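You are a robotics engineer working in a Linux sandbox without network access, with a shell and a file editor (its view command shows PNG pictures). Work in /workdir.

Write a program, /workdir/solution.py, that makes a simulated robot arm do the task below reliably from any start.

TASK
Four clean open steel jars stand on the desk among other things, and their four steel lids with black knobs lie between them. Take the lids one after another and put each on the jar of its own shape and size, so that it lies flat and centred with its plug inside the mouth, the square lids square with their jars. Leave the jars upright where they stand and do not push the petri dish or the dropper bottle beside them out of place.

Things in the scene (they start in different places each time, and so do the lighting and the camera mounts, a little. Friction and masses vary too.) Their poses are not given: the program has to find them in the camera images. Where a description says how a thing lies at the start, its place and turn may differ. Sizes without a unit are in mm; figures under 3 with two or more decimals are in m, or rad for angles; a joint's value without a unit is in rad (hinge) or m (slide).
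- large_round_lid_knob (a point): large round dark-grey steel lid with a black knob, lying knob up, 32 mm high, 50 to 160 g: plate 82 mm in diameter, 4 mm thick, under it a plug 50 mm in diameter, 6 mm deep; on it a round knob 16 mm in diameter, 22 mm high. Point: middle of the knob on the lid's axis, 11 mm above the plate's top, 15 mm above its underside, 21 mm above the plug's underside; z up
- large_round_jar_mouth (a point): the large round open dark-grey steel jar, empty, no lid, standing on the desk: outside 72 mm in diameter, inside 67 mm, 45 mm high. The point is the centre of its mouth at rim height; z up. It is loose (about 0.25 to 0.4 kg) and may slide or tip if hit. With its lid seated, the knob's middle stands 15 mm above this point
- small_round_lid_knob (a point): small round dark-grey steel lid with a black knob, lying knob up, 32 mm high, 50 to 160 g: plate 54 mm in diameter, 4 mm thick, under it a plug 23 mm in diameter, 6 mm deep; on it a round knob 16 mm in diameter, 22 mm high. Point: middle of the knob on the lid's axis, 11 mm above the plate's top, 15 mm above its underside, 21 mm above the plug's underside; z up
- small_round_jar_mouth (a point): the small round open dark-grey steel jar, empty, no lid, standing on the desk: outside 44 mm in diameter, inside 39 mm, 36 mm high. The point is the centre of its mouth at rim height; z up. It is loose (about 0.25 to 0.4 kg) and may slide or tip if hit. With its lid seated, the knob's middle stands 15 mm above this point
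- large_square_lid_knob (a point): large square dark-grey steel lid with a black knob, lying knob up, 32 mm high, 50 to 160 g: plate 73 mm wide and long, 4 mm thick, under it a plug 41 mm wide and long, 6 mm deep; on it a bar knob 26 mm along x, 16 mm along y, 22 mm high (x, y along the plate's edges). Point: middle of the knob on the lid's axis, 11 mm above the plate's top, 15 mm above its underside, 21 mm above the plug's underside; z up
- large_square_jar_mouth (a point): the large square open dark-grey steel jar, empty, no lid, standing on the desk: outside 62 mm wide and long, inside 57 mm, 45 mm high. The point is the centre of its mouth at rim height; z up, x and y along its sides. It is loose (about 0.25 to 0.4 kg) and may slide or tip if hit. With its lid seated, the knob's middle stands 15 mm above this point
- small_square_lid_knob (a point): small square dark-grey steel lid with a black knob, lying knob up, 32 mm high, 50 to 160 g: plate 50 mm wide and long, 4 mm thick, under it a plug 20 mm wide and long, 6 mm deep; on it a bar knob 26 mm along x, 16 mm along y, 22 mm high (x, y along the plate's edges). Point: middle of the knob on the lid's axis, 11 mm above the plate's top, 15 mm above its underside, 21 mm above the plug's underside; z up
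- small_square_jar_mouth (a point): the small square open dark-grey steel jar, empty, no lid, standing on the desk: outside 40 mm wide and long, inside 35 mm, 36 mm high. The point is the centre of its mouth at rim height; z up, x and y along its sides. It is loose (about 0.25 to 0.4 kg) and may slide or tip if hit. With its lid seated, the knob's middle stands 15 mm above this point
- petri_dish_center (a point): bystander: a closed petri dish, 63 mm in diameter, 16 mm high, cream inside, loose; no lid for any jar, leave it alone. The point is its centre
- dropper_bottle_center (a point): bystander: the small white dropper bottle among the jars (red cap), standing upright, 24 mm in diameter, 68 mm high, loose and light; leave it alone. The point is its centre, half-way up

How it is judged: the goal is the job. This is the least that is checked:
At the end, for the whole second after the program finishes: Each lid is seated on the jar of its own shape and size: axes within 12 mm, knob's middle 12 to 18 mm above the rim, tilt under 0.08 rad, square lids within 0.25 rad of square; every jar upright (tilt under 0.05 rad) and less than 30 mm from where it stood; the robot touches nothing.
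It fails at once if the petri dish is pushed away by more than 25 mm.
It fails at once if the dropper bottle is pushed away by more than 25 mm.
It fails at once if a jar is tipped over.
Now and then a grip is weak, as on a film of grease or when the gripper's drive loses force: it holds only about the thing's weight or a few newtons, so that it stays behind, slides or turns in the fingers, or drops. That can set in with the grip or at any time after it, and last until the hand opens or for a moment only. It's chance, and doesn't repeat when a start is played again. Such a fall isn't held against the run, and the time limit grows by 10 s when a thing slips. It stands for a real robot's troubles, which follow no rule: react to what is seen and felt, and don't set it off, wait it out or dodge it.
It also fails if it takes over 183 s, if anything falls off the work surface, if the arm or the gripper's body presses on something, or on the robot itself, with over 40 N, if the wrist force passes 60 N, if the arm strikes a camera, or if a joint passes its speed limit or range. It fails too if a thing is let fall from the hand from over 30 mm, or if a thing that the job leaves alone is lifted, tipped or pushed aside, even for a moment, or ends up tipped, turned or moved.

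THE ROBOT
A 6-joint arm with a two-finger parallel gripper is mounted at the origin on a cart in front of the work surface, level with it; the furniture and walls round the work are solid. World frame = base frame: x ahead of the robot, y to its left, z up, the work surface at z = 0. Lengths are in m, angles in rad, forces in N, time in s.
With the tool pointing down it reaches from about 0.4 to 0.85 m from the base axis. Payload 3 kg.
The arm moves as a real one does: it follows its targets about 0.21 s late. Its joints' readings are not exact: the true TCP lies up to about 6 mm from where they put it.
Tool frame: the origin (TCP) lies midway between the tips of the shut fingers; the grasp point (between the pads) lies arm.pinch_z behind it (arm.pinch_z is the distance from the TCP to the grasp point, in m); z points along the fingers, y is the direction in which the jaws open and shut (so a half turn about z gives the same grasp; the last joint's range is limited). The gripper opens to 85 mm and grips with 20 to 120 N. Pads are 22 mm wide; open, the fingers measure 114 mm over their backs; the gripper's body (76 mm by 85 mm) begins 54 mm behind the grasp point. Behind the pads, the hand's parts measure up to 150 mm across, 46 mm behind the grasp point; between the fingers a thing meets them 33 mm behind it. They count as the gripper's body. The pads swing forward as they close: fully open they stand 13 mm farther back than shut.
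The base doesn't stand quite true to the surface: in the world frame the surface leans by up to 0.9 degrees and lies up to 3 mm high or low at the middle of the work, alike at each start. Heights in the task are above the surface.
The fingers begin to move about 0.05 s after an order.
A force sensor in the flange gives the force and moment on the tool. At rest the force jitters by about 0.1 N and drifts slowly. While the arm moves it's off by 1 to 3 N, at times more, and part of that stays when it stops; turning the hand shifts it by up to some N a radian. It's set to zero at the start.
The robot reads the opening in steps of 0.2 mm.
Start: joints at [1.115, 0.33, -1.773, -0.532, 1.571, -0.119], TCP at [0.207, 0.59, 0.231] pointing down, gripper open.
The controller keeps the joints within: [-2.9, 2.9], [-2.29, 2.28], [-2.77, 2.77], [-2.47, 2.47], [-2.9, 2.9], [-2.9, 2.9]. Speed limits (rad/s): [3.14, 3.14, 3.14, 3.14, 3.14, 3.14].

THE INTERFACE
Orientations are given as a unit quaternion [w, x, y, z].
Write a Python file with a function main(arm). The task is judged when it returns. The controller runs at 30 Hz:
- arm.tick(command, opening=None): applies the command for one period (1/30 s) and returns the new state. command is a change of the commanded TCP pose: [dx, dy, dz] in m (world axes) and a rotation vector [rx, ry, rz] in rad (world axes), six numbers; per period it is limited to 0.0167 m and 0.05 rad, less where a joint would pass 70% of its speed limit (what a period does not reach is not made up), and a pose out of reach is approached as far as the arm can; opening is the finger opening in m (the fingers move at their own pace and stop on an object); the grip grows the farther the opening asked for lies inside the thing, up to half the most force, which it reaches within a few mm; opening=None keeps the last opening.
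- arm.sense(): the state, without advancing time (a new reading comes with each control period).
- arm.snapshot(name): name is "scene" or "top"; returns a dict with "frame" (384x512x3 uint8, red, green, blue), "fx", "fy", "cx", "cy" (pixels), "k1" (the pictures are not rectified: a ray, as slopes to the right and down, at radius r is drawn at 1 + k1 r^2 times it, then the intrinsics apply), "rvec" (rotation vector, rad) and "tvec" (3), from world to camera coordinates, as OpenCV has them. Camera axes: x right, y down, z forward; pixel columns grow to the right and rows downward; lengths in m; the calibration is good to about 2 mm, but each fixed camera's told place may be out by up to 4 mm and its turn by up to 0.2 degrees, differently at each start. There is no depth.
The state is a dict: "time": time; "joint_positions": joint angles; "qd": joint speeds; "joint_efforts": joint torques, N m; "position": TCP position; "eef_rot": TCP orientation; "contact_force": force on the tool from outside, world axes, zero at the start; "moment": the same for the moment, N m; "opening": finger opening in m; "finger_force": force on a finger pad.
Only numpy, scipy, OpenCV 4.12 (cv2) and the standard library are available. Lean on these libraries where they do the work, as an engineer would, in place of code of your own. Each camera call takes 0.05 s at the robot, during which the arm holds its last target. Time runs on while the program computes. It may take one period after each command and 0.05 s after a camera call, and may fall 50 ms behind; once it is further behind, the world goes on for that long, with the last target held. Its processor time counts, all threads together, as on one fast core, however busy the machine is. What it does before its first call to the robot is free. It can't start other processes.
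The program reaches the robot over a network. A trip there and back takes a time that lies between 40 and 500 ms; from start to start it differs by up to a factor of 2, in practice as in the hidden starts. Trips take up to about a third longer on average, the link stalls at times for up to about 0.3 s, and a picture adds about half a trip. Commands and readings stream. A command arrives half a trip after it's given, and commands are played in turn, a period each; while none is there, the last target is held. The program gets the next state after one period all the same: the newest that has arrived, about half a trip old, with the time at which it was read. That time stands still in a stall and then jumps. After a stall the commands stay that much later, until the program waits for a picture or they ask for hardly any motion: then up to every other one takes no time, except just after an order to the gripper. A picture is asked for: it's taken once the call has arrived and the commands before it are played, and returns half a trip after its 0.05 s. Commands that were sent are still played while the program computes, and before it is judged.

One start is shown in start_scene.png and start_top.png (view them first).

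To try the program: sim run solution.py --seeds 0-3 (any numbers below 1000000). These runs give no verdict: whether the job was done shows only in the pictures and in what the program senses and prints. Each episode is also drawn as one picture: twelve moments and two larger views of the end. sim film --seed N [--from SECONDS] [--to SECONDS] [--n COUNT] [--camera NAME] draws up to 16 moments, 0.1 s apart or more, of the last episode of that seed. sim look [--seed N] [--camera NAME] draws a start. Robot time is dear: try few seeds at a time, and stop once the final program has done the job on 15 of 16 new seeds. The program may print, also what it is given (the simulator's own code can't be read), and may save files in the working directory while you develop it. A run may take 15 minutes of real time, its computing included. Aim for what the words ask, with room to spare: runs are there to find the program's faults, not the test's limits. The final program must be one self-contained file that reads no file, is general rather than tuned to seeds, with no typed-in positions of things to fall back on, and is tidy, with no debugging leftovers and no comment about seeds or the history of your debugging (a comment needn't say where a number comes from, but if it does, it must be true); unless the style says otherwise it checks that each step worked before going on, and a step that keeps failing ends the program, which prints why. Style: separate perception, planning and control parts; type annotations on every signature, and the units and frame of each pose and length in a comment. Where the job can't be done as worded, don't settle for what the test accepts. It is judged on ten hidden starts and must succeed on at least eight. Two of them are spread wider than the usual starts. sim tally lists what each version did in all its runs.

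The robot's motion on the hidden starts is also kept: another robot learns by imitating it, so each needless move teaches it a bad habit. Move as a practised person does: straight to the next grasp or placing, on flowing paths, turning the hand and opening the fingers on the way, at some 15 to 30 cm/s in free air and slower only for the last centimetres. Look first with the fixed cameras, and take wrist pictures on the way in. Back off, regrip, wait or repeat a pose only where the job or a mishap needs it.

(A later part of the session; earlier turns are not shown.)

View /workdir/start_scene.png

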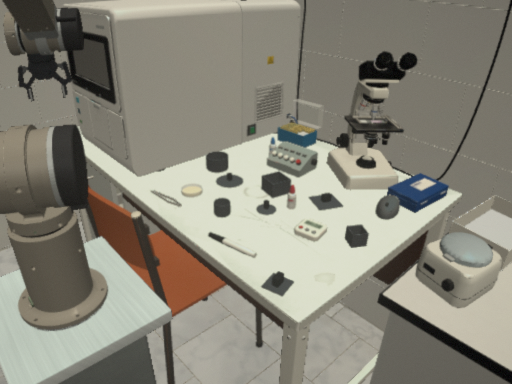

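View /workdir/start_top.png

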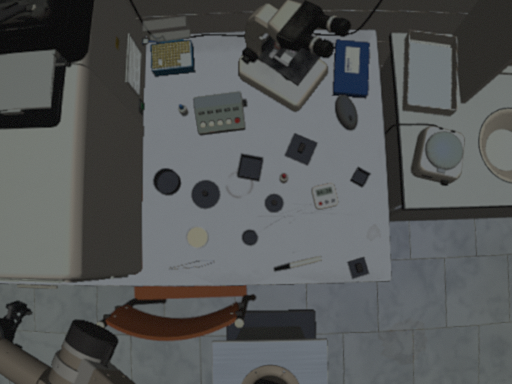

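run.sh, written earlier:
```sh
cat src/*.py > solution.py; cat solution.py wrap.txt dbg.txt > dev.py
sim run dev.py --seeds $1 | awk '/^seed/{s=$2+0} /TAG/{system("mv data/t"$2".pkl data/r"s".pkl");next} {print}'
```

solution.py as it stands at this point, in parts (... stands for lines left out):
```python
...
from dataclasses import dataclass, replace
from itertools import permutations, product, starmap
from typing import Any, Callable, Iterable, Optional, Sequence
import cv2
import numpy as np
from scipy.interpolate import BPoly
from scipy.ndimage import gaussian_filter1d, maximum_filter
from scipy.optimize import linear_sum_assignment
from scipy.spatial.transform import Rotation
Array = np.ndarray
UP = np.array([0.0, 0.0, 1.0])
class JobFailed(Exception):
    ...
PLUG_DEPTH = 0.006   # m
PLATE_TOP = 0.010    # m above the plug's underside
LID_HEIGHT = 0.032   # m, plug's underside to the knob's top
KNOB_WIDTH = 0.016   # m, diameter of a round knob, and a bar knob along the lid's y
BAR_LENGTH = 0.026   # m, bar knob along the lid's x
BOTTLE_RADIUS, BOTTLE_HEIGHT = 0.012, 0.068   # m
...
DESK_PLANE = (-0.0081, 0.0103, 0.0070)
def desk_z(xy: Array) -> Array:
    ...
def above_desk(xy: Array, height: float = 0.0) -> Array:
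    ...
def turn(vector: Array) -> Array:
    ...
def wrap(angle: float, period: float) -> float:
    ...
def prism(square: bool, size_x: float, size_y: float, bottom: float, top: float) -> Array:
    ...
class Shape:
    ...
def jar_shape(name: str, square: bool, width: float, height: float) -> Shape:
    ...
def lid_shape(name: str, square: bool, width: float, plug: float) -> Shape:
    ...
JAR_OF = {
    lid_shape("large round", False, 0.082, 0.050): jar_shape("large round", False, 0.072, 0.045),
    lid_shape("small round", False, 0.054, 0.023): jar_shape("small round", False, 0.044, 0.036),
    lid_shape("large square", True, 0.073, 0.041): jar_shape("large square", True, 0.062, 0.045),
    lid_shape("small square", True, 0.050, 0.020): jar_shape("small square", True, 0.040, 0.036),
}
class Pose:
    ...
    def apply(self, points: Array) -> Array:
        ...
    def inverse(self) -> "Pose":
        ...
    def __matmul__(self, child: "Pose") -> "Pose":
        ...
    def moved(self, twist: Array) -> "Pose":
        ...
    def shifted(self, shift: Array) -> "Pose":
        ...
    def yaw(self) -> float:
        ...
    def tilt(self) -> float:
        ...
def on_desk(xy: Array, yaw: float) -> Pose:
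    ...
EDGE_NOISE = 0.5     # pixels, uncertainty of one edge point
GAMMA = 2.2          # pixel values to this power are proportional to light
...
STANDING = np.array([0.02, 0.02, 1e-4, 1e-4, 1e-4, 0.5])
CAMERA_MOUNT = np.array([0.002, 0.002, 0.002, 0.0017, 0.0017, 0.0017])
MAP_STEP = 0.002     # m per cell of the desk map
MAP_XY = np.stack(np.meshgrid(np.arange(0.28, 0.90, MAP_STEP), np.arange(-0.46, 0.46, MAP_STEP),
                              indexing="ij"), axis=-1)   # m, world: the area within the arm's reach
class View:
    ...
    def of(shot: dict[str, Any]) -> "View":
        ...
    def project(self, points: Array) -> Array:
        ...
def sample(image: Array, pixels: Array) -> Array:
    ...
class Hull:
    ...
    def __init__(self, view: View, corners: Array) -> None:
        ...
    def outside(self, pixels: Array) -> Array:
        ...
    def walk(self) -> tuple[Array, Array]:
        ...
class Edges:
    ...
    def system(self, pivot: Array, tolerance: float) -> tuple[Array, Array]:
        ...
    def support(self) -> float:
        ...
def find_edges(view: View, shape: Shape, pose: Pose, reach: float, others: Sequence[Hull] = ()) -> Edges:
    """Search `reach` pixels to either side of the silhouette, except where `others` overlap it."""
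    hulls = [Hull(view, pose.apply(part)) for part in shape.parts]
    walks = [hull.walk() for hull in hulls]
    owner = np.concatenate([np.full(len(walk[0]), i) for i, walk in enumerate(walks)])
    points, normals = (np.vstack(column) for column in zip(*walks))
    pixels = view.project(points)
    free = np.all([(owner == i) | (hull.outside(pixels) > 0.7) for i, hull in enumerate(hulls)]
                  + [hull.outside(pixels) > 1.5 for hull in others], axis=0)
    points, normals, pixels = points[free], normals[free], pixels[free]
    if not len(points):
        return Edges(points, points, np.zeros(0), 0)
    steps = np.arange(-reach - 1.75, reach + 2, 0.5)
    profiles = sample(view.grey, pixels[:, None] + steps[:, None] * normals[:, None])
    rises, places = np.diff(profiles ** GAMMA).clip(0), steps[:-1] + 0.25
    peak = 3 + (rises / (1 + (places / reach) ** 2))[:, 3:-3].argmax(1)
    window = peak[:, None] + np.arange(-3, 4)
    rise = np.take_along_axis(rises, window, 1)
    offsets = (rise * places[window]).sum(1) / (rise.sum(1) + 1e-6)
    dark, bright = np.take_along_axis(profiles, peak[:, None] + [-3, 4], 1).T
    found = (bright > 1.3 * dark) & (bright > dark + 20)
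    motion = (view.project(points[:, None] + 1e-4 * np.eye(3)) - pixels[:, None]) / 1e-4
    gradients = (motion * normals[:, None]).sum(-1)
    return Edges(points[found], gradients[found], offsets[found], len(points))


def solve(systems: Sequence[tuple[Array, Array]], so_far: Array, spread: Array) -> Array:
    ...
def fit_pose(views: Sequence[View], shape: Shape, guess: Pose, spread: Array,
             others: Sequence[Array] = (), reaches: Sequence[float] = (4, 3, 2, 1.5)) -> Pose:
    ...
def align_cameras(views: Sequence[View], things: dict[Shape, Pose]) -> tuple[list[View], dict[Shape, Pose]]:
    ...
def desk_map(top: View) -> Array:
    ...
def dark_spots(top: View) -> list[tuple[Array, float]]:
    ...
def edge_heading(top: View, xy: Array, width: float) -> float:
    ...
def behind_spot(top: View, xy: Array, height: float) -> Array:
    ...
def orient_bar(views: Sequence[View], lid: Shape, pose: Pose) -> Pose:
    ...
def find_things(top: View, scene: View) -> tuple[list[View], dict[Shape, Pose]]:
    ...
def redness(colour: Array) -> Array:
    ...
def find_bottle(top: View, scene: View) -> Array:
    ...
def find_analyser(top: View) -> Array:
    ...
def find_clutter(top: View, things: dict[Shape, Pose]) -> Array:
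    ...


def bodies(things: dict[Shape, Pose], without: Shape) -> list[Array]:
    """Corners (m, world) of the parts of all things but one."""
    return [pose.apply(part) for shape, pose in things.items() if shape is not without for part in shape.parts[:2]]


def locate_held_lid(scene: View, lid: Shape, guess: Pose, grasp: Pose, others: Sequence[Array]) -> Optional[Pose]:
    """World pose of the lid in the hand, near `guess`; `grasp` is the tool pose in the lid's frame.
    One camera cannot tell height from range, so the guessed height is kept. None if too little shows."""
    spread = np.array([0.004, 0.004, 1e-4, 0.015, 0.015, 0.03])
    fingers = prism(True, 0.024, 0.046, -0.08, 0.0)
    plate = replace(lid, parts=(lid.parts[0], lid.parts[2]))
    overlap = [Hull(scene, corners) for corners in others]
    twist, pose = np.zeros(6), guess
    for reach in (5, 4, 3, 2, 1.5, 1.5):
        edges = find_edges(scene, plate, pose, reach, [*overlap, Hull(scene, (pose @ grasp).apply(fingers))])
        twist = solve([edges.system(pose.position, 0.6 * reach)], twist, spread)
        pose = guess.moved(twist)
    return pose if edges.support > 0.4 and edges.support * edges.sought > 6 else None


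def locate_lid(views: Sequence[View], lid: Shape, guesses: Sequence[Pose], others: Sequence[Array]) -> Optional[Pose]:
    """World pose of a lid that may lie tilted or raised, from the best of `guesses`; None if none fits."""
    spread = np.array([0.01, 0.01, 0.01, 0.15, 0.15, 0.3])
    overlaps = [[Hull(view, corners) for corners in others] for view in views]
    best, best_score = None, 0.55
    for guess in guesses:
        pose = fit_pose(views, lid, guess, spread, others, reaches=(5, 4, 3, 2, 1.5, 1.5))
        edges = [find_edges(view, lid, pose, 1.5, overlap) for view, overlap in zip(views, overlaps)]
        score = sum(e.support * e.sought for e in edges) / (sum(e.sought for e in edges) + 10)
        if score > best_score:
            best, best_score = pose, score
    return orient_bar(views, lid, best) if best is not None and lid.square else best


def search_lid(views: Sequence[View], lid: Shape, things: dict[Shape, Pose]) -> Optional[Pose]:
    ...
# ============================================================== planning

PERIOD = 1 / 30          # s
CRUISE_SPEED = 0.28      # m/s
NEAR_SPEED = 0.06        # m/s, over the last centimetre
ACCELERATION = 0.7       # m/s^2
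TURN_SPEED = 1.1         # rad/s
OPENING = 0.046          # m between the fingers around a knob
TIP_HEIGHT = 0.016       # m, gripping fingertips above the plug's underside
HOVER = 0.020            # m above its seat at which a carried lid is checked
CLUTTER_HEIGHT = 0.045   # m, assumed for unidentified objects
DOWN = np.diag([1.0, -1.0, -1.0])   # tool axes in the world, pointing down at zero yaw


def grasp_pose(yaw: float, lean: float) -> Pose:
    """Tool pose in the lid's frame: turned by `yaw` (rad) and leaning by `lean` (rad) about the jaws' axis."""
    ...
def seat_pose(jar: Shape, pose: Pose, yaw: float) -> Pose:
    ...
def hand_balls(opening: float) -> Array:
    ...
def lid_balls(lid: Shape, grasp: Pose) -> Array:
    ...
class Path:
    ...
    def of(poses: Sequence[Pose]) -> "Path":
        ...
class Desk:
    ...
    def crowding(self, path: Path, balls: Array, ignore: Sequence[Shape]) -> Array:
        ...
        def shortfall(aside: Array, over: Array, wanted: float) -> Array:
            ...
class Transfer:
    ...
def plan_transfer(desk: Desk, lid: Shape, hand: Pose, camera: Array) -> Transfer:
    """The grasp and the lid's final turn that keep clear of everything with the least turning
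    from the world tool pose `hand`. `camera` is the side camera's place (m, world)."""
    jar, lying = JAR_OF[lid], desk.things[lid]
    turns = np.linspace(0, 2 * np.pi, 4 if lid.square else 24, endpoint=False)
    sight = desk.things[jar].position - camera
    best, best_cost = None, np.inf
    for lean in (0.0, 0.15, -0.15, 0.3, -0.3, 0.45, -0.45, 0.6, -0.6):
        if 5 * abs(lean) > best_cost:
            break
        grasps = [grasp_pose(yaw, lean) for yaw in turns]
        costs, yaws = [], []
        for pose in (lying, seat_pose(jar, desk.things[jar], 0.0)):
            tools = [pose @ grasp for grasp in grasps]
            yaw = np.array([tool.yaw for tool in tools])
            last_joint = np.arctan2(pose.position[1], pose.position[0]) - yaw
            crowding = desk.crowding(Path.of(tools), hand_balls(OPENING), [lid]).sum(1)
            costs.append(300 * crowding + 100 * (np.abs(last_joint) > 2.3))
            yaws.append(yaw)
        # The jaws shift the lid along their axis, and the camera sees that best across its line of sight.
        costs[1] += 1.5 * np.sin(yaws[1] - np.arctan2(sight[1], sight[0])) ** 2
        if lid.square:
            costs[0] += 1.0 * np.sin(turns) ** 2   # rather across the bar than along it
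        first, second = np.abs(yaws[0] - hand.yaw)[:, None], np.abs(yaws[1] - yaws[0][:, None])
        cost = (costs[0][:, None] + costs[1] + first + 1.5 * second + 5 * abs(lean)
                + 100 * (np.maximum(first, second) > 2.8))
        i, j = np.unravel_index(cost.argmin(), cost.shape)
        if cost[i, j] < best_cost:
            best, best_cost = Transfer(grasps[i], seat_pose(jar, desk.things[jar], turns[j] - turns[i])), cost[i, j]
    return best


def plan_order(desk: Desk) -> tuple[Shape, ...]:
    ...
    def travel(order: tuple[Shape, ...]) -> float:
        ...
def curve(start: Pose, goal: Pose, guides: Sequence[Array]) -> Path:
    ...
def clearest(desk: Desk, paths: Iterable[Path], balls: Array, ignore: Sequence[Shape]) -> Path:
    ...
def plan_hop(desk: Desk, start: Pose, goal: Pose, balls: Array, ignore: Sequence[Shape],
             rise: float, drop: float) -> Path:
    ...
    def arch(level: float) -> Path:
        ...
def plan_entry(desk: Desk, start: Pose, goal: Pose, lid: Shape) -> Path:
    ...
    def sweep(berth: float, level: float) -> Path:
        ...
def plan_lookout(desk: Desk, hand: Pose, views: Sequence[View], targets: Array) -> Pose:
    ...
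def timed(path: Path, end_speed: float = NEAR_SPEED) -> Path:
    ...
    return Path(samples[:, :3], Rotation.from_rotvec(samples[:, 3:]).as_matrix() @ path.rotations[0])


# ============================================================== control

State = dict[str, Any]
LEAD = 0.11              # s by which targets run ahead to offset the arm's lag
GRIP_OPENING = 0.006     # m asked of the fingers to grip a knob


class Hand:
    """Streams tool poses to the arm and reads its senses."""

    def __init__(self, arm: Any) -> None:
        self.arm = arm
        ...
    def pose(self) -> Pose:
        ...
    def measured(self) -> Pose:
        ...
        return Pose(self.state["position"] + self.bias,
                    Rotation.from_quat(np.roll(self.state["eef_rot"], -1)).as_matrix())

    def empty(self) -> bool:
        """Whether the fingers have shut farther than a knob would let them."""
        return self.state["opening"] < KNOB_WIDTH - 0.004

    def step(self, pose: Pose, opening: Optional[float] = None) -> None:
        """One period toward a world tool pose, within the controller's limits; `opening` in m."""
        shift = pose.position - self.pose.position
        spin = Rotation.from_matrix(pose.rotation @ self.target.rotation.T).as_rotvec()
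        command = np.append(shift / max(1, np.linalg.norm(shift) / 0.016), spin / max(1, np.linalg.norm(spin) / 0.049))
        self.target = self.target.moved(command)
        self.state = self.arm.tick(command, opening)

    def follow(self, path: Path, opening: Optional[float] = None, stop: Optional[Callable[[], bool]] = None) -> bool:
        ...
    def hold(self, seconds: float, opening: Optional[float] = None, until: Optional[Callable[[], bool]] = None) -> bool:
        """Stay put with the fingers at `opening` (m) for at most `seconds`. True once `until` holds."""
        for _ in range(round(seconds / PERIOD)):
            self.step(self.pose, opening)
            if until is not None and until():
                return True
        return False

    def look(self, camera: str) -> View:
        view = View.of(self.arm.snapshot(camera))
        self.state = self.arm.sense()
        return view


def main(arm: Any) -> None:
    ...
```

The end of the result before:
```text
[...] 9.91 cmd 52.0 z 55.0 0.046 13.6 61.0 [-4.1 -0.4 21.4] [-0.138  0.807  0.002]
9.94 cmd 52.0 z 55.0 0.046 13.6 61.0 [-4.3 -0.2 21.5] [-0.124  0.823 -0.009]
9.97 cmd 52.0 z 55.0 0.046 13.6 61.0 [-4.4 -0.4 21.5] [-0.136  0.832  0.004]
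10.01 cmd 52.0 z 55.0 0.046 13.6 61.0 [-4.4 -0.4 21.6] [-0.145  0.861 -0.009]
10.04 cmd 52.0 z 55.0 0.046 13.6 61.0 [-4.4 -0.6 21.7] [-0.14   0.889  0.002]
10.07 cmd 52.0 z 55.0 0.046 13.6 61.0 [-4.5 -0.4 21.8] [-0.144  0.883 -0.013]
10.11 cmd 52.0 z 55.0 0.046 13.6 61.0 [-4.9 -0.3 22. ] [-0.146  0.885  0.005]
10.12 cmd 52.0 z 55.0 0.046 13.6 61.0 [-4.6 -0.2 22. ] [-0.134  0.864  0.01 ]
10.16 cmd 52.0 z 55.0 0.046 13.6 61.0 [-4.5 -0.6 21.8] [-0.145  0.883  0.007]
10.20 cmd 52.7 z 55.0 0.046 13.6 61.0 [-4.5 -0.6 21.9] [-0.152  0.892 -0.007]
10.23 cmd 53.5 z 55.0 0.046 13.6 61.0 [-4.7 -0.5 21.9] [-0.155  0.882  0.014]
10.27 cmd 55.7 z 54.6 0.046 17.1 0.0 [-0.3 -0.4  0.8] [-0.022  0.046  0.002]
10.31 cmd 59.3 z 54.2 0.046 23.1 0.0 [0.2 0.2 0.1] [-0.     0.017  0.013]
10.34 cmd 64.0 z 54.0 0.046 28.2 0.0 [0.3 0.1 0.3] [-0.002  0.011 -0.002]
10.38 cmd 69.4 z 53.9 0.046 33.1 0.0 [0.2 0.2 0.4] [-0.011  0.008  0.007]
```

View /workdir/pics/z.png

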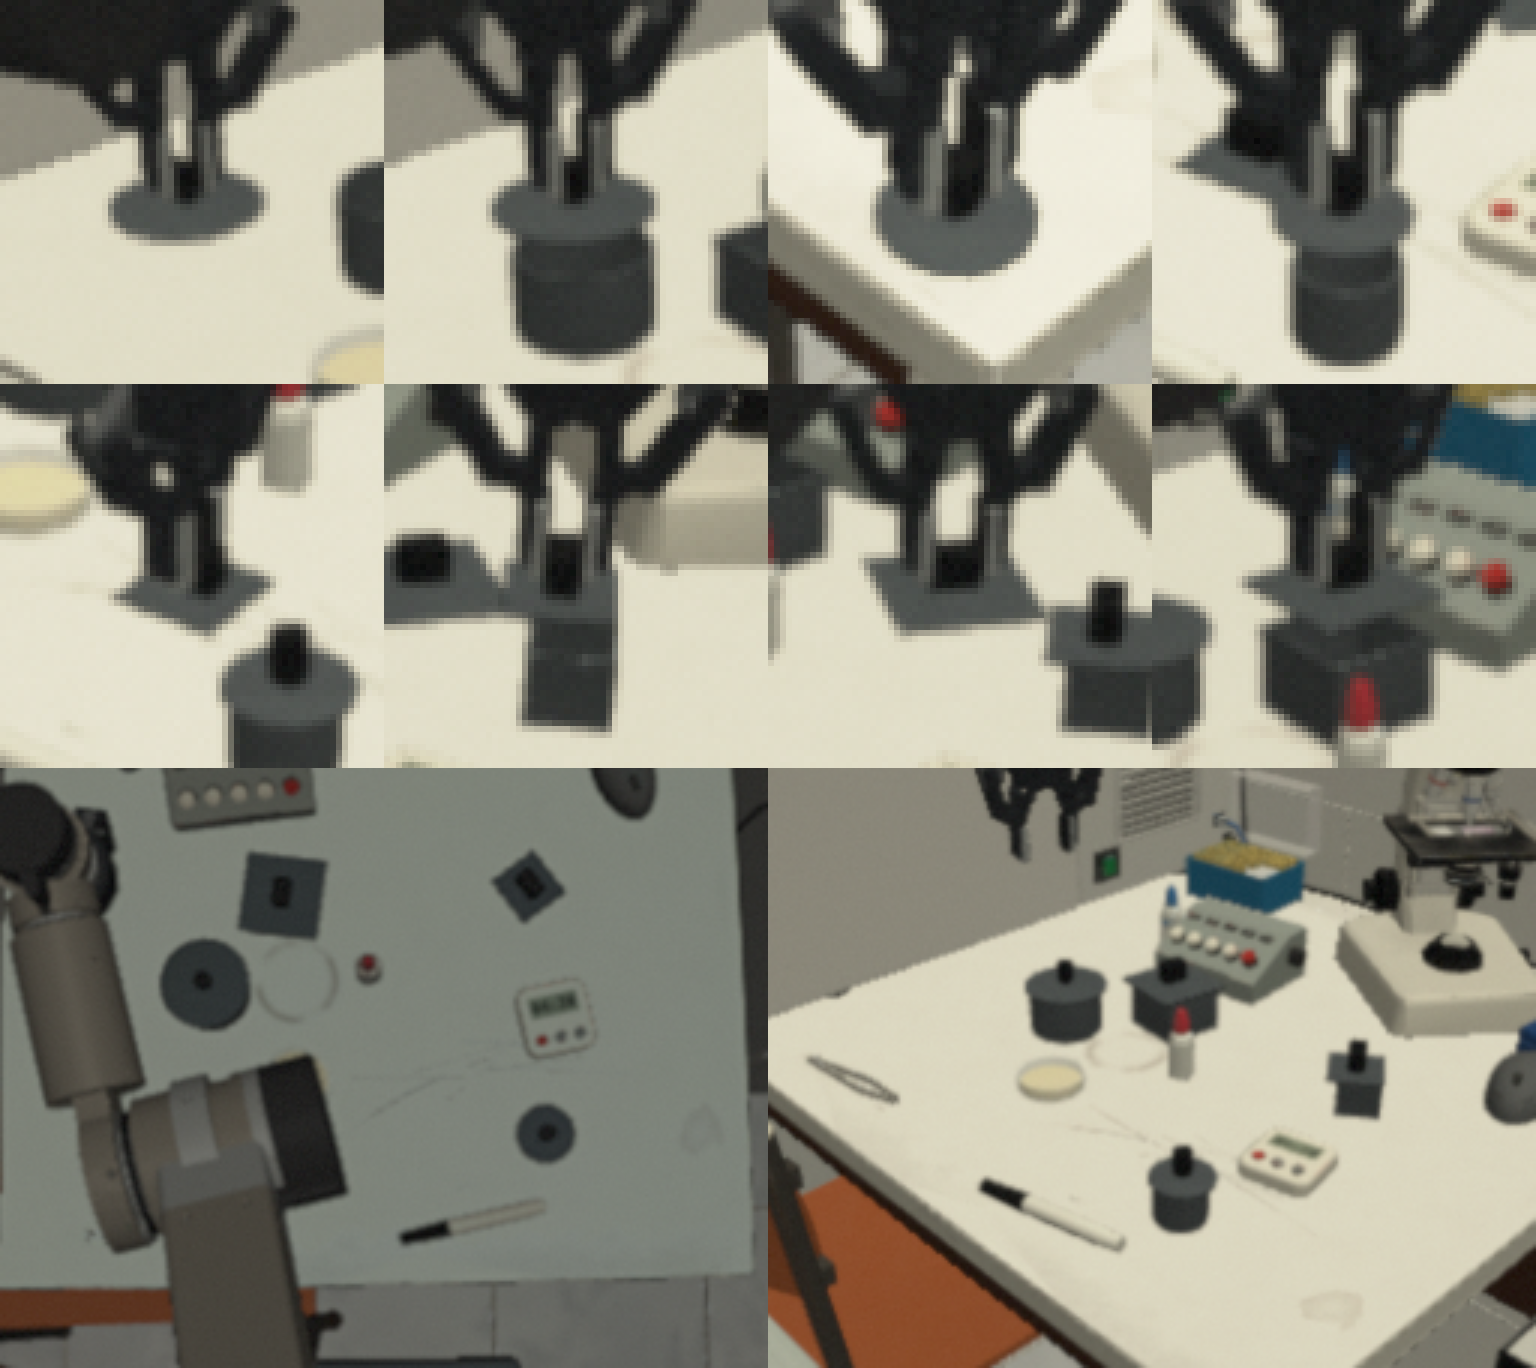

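```bash
cd /workdir; cat > ed.py <<'E'
import re
def sub(p,a,b):
    p='src/'+p+'.py';s=open(p).read();assert s.count(a)==1,(p,a,s.count(a));open(p,'w').write(s.replace(a,b))
def cut(p,a,b,new):
    p='src/'+p+'.py';s=open(p).read();i=s.index(a);j=s.index(b,i) if b else len(s);open(p,'w').write(s[:i]+new+s[j:])
E
python3 - <<'E'
from ed import *
sub('b_perc',"""[hull.outside(pixels) > 1.5 for hull in others], axis=0)""","""[hull.outside(pixels + out * normals) > 0.3 for hull in others for out in (0, 2)], axis=0)""")
sub('d_plan',"> 2.3))","> 2.6))")
sub('d_plan',"""        if 5 * abs(lean) > best_cost:""","""        lean_cost = 5 * abs(lean) + 10 * lean ** 2
        if lean_cost > best_cost:""")
sub('d_plan',"+ 5 * abs(lean)\n","+ lean_cost\n")
sub('d_plan',"300 * crowding","400 * crowding")
sub('d_plan',"OPENING = 0.046 ","OPENING = 0.048 ")
sub('d_plan',"HOVER = 0.020 ","HOVER = 0.022 ")
cut('c_perc','def locate_held_lid','def locate_lid','''def locate_held_lid(scene: View, lid: Shape, guess: Pose, spread: Array, grasp: Pose,
                    opening: float, others: Sequence[Array]) -> Optional[Pose]:
    """World pose of the lid in the hand, within about `spread` of `guess`; None if too little of it shows.
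    `grasp` is the tool pose in the lid's frame, `opening` (m) that of the fingers."""
    fingers = prism(True, 0.026, opening + 0.024, -0.06, 0.0)
    plate = replace(lid, parts=(lid.parts[0], lid.parts[2]))
    overlap = [Hull(scene, corners) for corners in others]
    twist, pose = np.zeros(6), guess
    for reach in (5, 4, 3, 2, 1.5, 1.5):
        edges = find_edges(scene, plate, pose, reach, [*overlap, Hull(scene, (pose @ grasp).apply(fingers))])
        twist = solve([edges.system(pose.position, 0.6 * reach)], twist, spread)
        pose = guess.moved(twist)
    return pose if edges.support > 0.4 and edges.support * edges.sought > 5 else None


def locate_resting(views: Sequence[View], shape: Shape, guess: Pose, others: Sequence[Array]) -> Optional[Pose]:
    """World pose of a thing resting level at the height of `guess` and near it; None if it is not there."""
    pose = fit_pose(views, shape, guess, STANDING, others)
    edges = [find_edges(view, shape, pose, 1.5, [Hull(view, corners) for corners in others]) for view in views]
    return pose if sum(e.support * e.sought for e in edges) > 0.65 * sum(e.sought for e in edges) + 3 else None


class HandEye:
    """Kalman estimate of where the cameras see the TCP less where the joint readings put it."""

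    def __init__(self) -> None:
        self.mean = np.zeros(4)   # world shift in x and y (m), turn about the base (rad), error of reach (m)
        self.covariance = np.diag([0.002, 0.002, 0.005, 0.002]) ** 2

    @staticmethod
    def basis(place: Array) -> Array:
        """Effect of the four terms on the offset at world `place` (m)."""
        flat = place * [1, 1, 0]
        return np.c_[np.eye(3, 2), np.cross(UP, flat), flat / np.linalg.norm(flat)]

    def offset(self, place: Array) -> Array:
        """The offset (m, world) at world `place` (m)."""
        return self.basis(place) @ self.mean

    def observe(self, place: Array, direction: Array, surprise: float) -> None:
        """At world `place` (m) the offset along a world unit `direction` was `surprise` (m) more than expected."""
        row = direction @ self.basis(place)
        gain = self.covariance @ row / (row @ self.covariance @ row + 0.0008 ** 2)
        self.mean = self.mean + gain * surprise
        self.covariance = self.covariance - np.outer(gain, row @ self.covariance)


''')
sub('e_ctl',"GRIP_OPENING = 0.006     # m asked of the fingers to grip a knob\n","""GRIP_OPENING = 0.004     # m asked of the fingers to grip a knob
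TOUCH_FORCE = 4.0        # N upward that mean the lid rests on something
BUMP_FORCE = 30.0        # N
""")
sub('e_ctl',"KNOB_WIDTH - 0.004","KNOB_WIDTH - 0.006")
sub('e_ctl',"    def look(self",'''    def set_down(self, goal: Pose) -> Optional[float]:
        """Lower the held lid to the world tool pose `goal`, and on slowly if nothing is felt there.
        Returns how far (m) above `goal` it touched, or None if it met nothing."""
        unloaded = self.state["contact_force"][2]

        def touched() -> bool:
            return self.state["contact_force"][2] - unloaded > TOUCH_FORCE

        over = np.append(goal.position[:2], self.pose.position[2] - 0.003)
        path = timed(curve(self.pose, goal.shifted(-0.002 * UP), [over, over]), end_speed=0.025)
        if self.follow(path, stop=touched) and not self.hold(0.7, until=touched):
            while not touched():
                if self.pose.position[2] < goal.position[2] - 0.012:
                    return None
                self.step(self.pose.shifted(-0.003 * PERIOD * UP))
        return float(self.measured.position[2] - goal.position[2])

    def look(self''')
sub('e_ctl',"    def step(self",'''    def bumped(self) -> bool:
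        """Whether the open hand presses on something."""
        return self.state["opening"] > OPENING - 0.005 and np.linalg.norm(self.state["contact_force"]) > BUMP_FORCE

    def step(self''')
E
cat > src/f_job.py <<'E'
# ============================================================== the job

ATTEMPTS = 5          # per lid
TIME_LIMIT = 165.0    # s, after which no new attempt is begun
# Spreads of the held lid's pose about the expected one: x, y, z (m) and turns about them (rad), world axes.
JUST_GRIPPED = np.array([0.004, 0.004, 1e-4, 1e-3, 1e-3, 0.02])
CARRIED = np.array([0.002, 0.002, 0.0005, 0.005, 0.005, 0.01])
SLIPPED = np.array([0.0015, 0.0015, 0.008, 0.03, 0.03, 0.03])


class Mishap(Exception):
    """A step did not work, but may if it is tried again."""


class Job:
    """Looks at the desk, then closes the jars one by one and checks them."""

    def __init__(self, arm: Any) -> None:
        self.hand, self.hand_eye = Hand(arm), HandEye()
        self.views, things = find_things(self.hand.look("top"), self.hand.look("scene"))
        top, scene = self.views
        self.mounts = {"top": top.pose, "scene": scene.pose}   # corrected camera poses, world
        self.desk = Desk(things, find_bottle(top, scene), find_analyser(top), find_clutter(top, things))
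        self.attempts = dict.fromkeys(JAR_OF, 0)

    def run(self) -> None:
        lids = plan_order(self.desk)
        while lids:
            for lid in lids:
                self.close_jar(lid)
            lids = self.inspect()

    def look(self, camera: str) -> View:
        return replace(self.hand.look(camera), pose=self.mounts[camera])

    def close_jar(self, lid: Shape) -> None:
        """Put one lid on its jar, starting over after a mishap."""
        while True:
            self.attempts[lid] += 1
            if self.attempts[lid] > ATTEMPTS or self.hand.state["time"] > TIME_LIMIT:
                raise JobFailed(f"no tries or time left for the {lid.name}")
            transfer = plan_transfer(self.desk, lid, self.hand.pose, self.mounts["scene"].position)
            try:
                self.reach(lid, transfer.grasp)
                transfer = replace(transfer, grasp=self.grip(lid, transfer.grasp))
                self.carry(lid, transfer)
                self.seat(lid, transfer)
                return
            except Mishap as mishap:
                print(f"{lid.name}: {mishap}")
                self.find_again(lid)

    def reach(self, lid: Shape, grasp: Pose) -> None:
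        """Bring the open fingers round the knob; `grasp` is the tool pose in the lid's frame."""
        hand, desk = self.hand, self.desk
        goal = desk.things[lid] @ grasp
        hand.bias = self.hand_eye.offset(goal.position)
        if hand.pose.position[1] > desk.analyser[1]:
            path = plan_entry(desk, hand.pose, goal, lid)
        else:
            path = plan_hop(desk, hand.pose, goal, hand_balls(OPENING), [lid], rise=0.045, drop=0.06)
        if not hand.follow(timed(path), OPENING, stop=hand.bumped):
            raise Mishap("the hand met something on the way")

    def see_held(self, lid: Shape, guess: Pose, spread: Array, grasp: Pose, scene: View) -> Optional[Pose]:
        """World pose near `guess` of the lid held at `grasp` (lid's frame), if it can be seen."""
        return locate_held_lid(scene, lid, guess, spread, grasp, self.hand.state["opening"],
                               bodies(self.desk.things, lid))

    def grip(self, lid: Shape, planned: Pose) -> Pose:
        """Shut the fingers; returns the grasp obtained in place of the `planned` one (tool in the lid's frame).
        The jaws draw the lid to their middle, which shows the camera where the hand really is."""
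        hand, things = self.hand, self.desk.things
        hand.hold(0.4, GRIP_OPENING)
        scene = self.look("scene")
        if not hand.hold(0.4, until=lambda: hand.state["finger_force"] > 15) or hand.empty():
            hand.hold(0.3, OPENING)
            raise Mishap("no firm grip on the knob")
        seen = self.see_held(lid, things[lid], JUST_GRIPPED, planned, scene)
        if seen is not None:
            things[lid], jaws = seen, hand.measured.rotation[:, 1]
            self.hand_eye.observe(seen.position, jaws, jaws @ ((seen @ planned).position - hand.measured.position))
            hand.bias = self.hand_eye.offset(seen.position)
        return things[lid].inverse() @ hand.measured

    def carry(self, lid: Shape, transfer: Transfer) -> None:
        """Carry the lid to just above its jar."""
        hand = self.hand
        goal = (transfer.seat @ transfer.grasp).shifted(HOVER * UP)
        hand.bias = self.hand_eye.offset(goal.position)
        balls = np.vstack([hand_balls(BAR_LENGTH), lid_balls(lid, transfer.grasp)])
        path = plan_hop(self.desk, hand.pose, goal, balls, [lid], rise=0.05, drop=0.015)
        if not hand.follow(timed(path), stop=hand.empty) or hand.hold(0.1, until=hand.empty):
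            raise Mishap("it slipped out of the fingers")

    def aim(self, lid: Shape, transfer: Transfer) -> Pose:
        """World tool pose that seats the lid, from a picture of it above the jar."""
        hand, scene = self.hand, self.look("scene")
        if hand.empty():
            raise Mishap("it slipped out of the fingers")
        expected = hand.measured @ transfer.grasp.inverse()
        seen = self.see_held(lid, expected, SLIPPED, transfer.grasp, scene)
        if seen is None or seen.position[2] > expected.position[2] - 0.0025:
            seen = self.see_held(lid, expected, CARRIED, transfer.grasp, scene) or expected
        return transfer.seat @ seen.inverse() @ hand.measured

    def seat(self, lid: Shape, transfer: Transfer) -> None:
        """Lower the lid into the mouth and let go once it rests there."""
        hand = self.hand
        goal = self.aim(lid, transfer)
        early = hand.set_down(goal)
        if early is None:
            raise Mishap("nothing felt where the jar should be")
        hand.hold(0.2, OPENING)
        self.desk.things[lid] = transfer.seat

    def stand_clear(self, targets: Array) -> list[View]:
        """Move the open hand out of the cameras' way to `targets` (m, world) and take both pictures."""
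        hand = self.hand
        goal = plan_lookout(self.desk, hand.pose, self.views, targets)
        path = plan_hop(self.desk, hand.pose, goal, hand_balls(OPENING), [], rise=0.05, drop=0.0)
        hand.follow(timed(path), OPENING)
        return [self.look("top"), self.look("scene")]

    def find_again(self, lid: Shape) -> None:
        """Find a lid after a mishap: where it lay, or else wherever it came to rest."""
        things = self.desk.things
        found = locate_resting([self.look("scene")], lid, things[lid], bodies(things, lid))
        if found is None:
            way = np.linspace(things[lid].position, above_desk(self.hand.pose.position), 5)
            found = search_lid(self.stand_clear(way), lid, things)
        if found is None:
            raise JobFailed(f"the {lid.name} is not to be seen lying knob up")
        things[lid] = found

    def inspect(self) -> list[Shape]:
        """The lids that the cameras do not see centred and square on their jars."""
        things = self.desk.things
        views = self.stand_clear(np.array([things[lid].position for lid in JAR_OF]))
        amiss = []
        for lid, jar in JAR_OF.items():
            seen = locate_resting(views, lid, things[lid], bodies(things, lid))
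            print('FINAL',lid.name,seen and (((seen.position-things[lid].position)*1e3).round(1)[:2],round(wrap(seen.yaw-things[lid].yaw,np.pi/2)*lid.square,3)))
        return amiss


def main(arm: Any) -> None:
    try:
        Job(arm).run()
        print("All four lids are on their jars.")
    except JobFailed as reason:
        print(f"Stopped: {reason}.")
E
cat > dbg.txt <<'E'
def _w(cls,n,f):
    o=getattr(cls,n)
    def g(s,*a,**k):
        r=o(s,*a,**k); f(s,r,*a); return r
    setattr(cls,n,g)
mm=lambda v:(np.array(v)*1e3).round(1)
_w(Job,'grip',lambda s,r,lid,pl:print('%.1f'%s.hand.state['time'],lid.name,'op %.1f F %.0f'%(s.hand.state['opening']*1e3,s.hand.state['finger_force']),'bias',mm(s.hand.bias)[:2],'inhand',mm((r.position-pl.position)@pl.rotation),end=' '))
_w(Job,'aim',lambda s,r,lid,tr:print('aim',mm(r.position-(tr.seat@tr.grasp).position),end=' '))
_w(Hand,'set_down',lambda s,r,*a:print('touch',r and mm(r),'t %.1f'%s.state['time']))
E
cp dbg.txt dbg0.txt; cat >> dbg.txt <<'E'
def _m(s,r,lid,pl):
    h=s.hand;o=h.state['opening']
    for d in (-4,-2,-1,0,.5,1):
        h.hold(.8,o+d/1e3);print((d,round(h.state['opening']*1e3,1),round(h.state['finger_force'])),end='')
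    h.hold(.3,GRIP_OPENING)
_w(Job,'grip',_m)
E
bash run.sh 6; cp dbg0.txt dbg.txt; bash run.sh 2-4
```

```text
seed 6: ran (52.83 s, 0.46 s of it while the program computed)
  peaks (forces smoothed over 0.04 s; joint_speed as a share of its limit): {'wrist_N': 29.69, 'joint_speed': 0.51}
  printed:
    4.9 small round lid op 13.4 F 60 bias [-4.2  2.1] inhand [ 0.7  0.3 -0.8] (-4, 13.4, 60)(-2, 13.4, 60)(-1, 13.4, 60)(0, 13.6, 54)(0.5, 14.0, 42)(1, 14.5, 30)aim [-1.6 -0.1 -0. ] touch 0.2 t 14.2
    17.4 small square lid op 14.5 F 61 bias [-0.7  6.2] inhand [ 0.9  0.3 -0.6] (-4, 14.5, 61)(-2, 14.5, 61)(-1, 14.5, 61)(0, 14.6, 55)(0.5, 15.1, 37)(1, 15.6, 19)aim [0.2 0.5 0.1] touch 0.2 t 25.6
    28.1 large round lid op 13.6 F 59 bias [-1.9  5.7] inhand [-1.  -0.2 -0.3] (-4, 13.6, 59)(-2, 13.6, 59)(-1, 13.6, 59)(0, 13.7, 52)(0.5, 14.2, 39)(1, 14.6, 27)aim [ 0.3 -0.2  0. ] touch 0.6 t 36.6
    39.4 large square lid op 24.5 F 61 bias [-2.4  6.4] inhand [-1.3 -0.1 -0.3] (-4, 25.9, 7)(-2, 24.5, 60)(-1, 24.6, 56)(0, 24.6, 54)(0.5, 25.1, 36)(1, 25.6, 18)aim [0.2 0.1 0.1] touch 0.8 t 48.6
    FINAL large round lid (array([ 2.5, -0.1]), -0.0)
    FINAL small round lid (array([ 1.4, -0.6]), -0.0)
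    FINAL large square lid (array([ 2.1, -1. ]), 0.005)
    FINAL small square lid (array([1.7, 0.4]), 0.009)
    All four lids are on their jars.
seed 6 drawn, picture: /workdir/pics/film_27_6.png
1 run
seed 2: ran (32.44 s, 0.46 s of it while the program computed)
  peaks (forces smoothed over 0.04 s; joint_speed as a share of its limit): {'wrist_N': 20.12, 'joint_speed': 0.44}
  printed:
    5.4 large square lid op 24.5 F 61 bias [-1.9  0.5] inhand [-0.2  0.1 -1.2] aim [-0.1  0.3  0.3] touch 0.5 t 9.8
    13.1 small square lid op 14.5 F 62 bias [1.  6.1] inhand [ 0.9  0.3 -0.6] aim [ 0.8 -0.3  0.1] touch -0.3 t 16.5
    19.4 small round lid op 13.6 F 58 bias [-1.5  5. ] inhand [ 0.2 -0.3 -1.1] aim [-0.6 -1.1 -0.1] touch -0.1 t 22.3
    25.0 large round lid op 13.6 F 58 bias [-0.6  4.7] inhand [-1.5  0.4 -0.6] aim [0.3 1.9 0.2] touch 0.0 t 28.2
    FINAL large round lid (array([2.1, 1.8]), 0.0)
    FINAL small round lid (array([-0.2, -0.9]), 0.0)
    FINAL large square lid (array([ 1.8, -0.8]), -0.001)
    FINAL small square lid (array([ 1.4, -1.4]), -0.004)
    All four lids are on their jars.
seed 3: ran (34.41 s, 0.4 s of it while the program computed)
  peaks (forces smoothed over 0.04 s; joint_speed as a share of its limit): {'wrist_N': 27.63, 'joint_speed': 0.34}
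  printed:
    6.1 large square lid op 14.5 F 63 bias [-1.5  0.2] inhand [ 0.5  0.1 -1. ] aim [-1.7 -1.2 -0.2] touch -0.1 t 9.6
    12.6 large round lid op 13.6 F 59 bias [-1.3  0.5] inhand [ 0.1 -0.  -0.6] aim [1.6 1.3 0.3] touch -0.3 t 16.0
    19.1 small square lid op 24.5 F 62 bias [-0.3  4.3] inhand [ 2.1  0.2 -1. ] aim [-0.6  0.2  0. ] touch 0.2 t 22.7
    26.0 small round lid op 13.6 F 59 bias [-0.3  3.4] inhand [-0.7  0.3 -0.4] aim [-0.3  0.5  0.1] touch -0.0 t 29.5
    FINAL large round lid (array([1.5, 1.3]), -0.0)
    FINAL small round lid (array([ 0.5, -0. ]), -0.0)
    FINAL large square lid (array([-0.9, -1.1]), -0.006)
    FINAL small square lid (array([ 0.6, -0.7]), -0.007)
    All four lids are on their jars.
seed 4: ran (33.92 s, 0.28 s of it while the program computed)
  peaks (forces smoothed over 0.04 s; joint_speed as a share of its limit): {'wrist_N': 20.62, 'joint_speed': 0.37}
  printed:
    5.8 large round lid op 13.6 F 59 bias [-3.9  1.5] inhand [ 0.1  0.3 -1.1] aim [1.7 2.3 0.4] touch 0.1 t 9.2
    12.0 large square lid op 14.5 F 61 bias [-3.6  3.8] inhand [ 1.6  0.2 -1.1] aim [1.7 1.9 0.3] touch 0.4 t 15.5
    18.3 small round lid op 13.6 F 59 bias [-1.9  4.8] inhand [-0.2 -0.  -1.1] aim [1.5 1.8 0.3] touch -0.1 t 22.1
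    25.3 small square lid op 24.5 F 61 bias [-1.3  5.7] inhand [ 0.1 -0.4 -1. ] aim [-0.3  0.2 -0. ] touch -0.5 t 29.8
    FINAL large round lid (array([2., 2.]), 0.0)
    FINAL small round lid (array([1.5, 0.5]), 0.0)
    FINAL large square lid (array([ 2.7, -1. ]), 0.0)
    FINAL small square lid (array([-0.1, -0.5]), 0.017)
    All four lids are on their jars.
seed 2 drawn, picture: /workdir/pics/film_30_2.png
seed 3 drawn, picture: /workdir/pics/film_30_3.png
seed 4 drawn, picture: /workdir/pics/film_30_4.png
3 run
```

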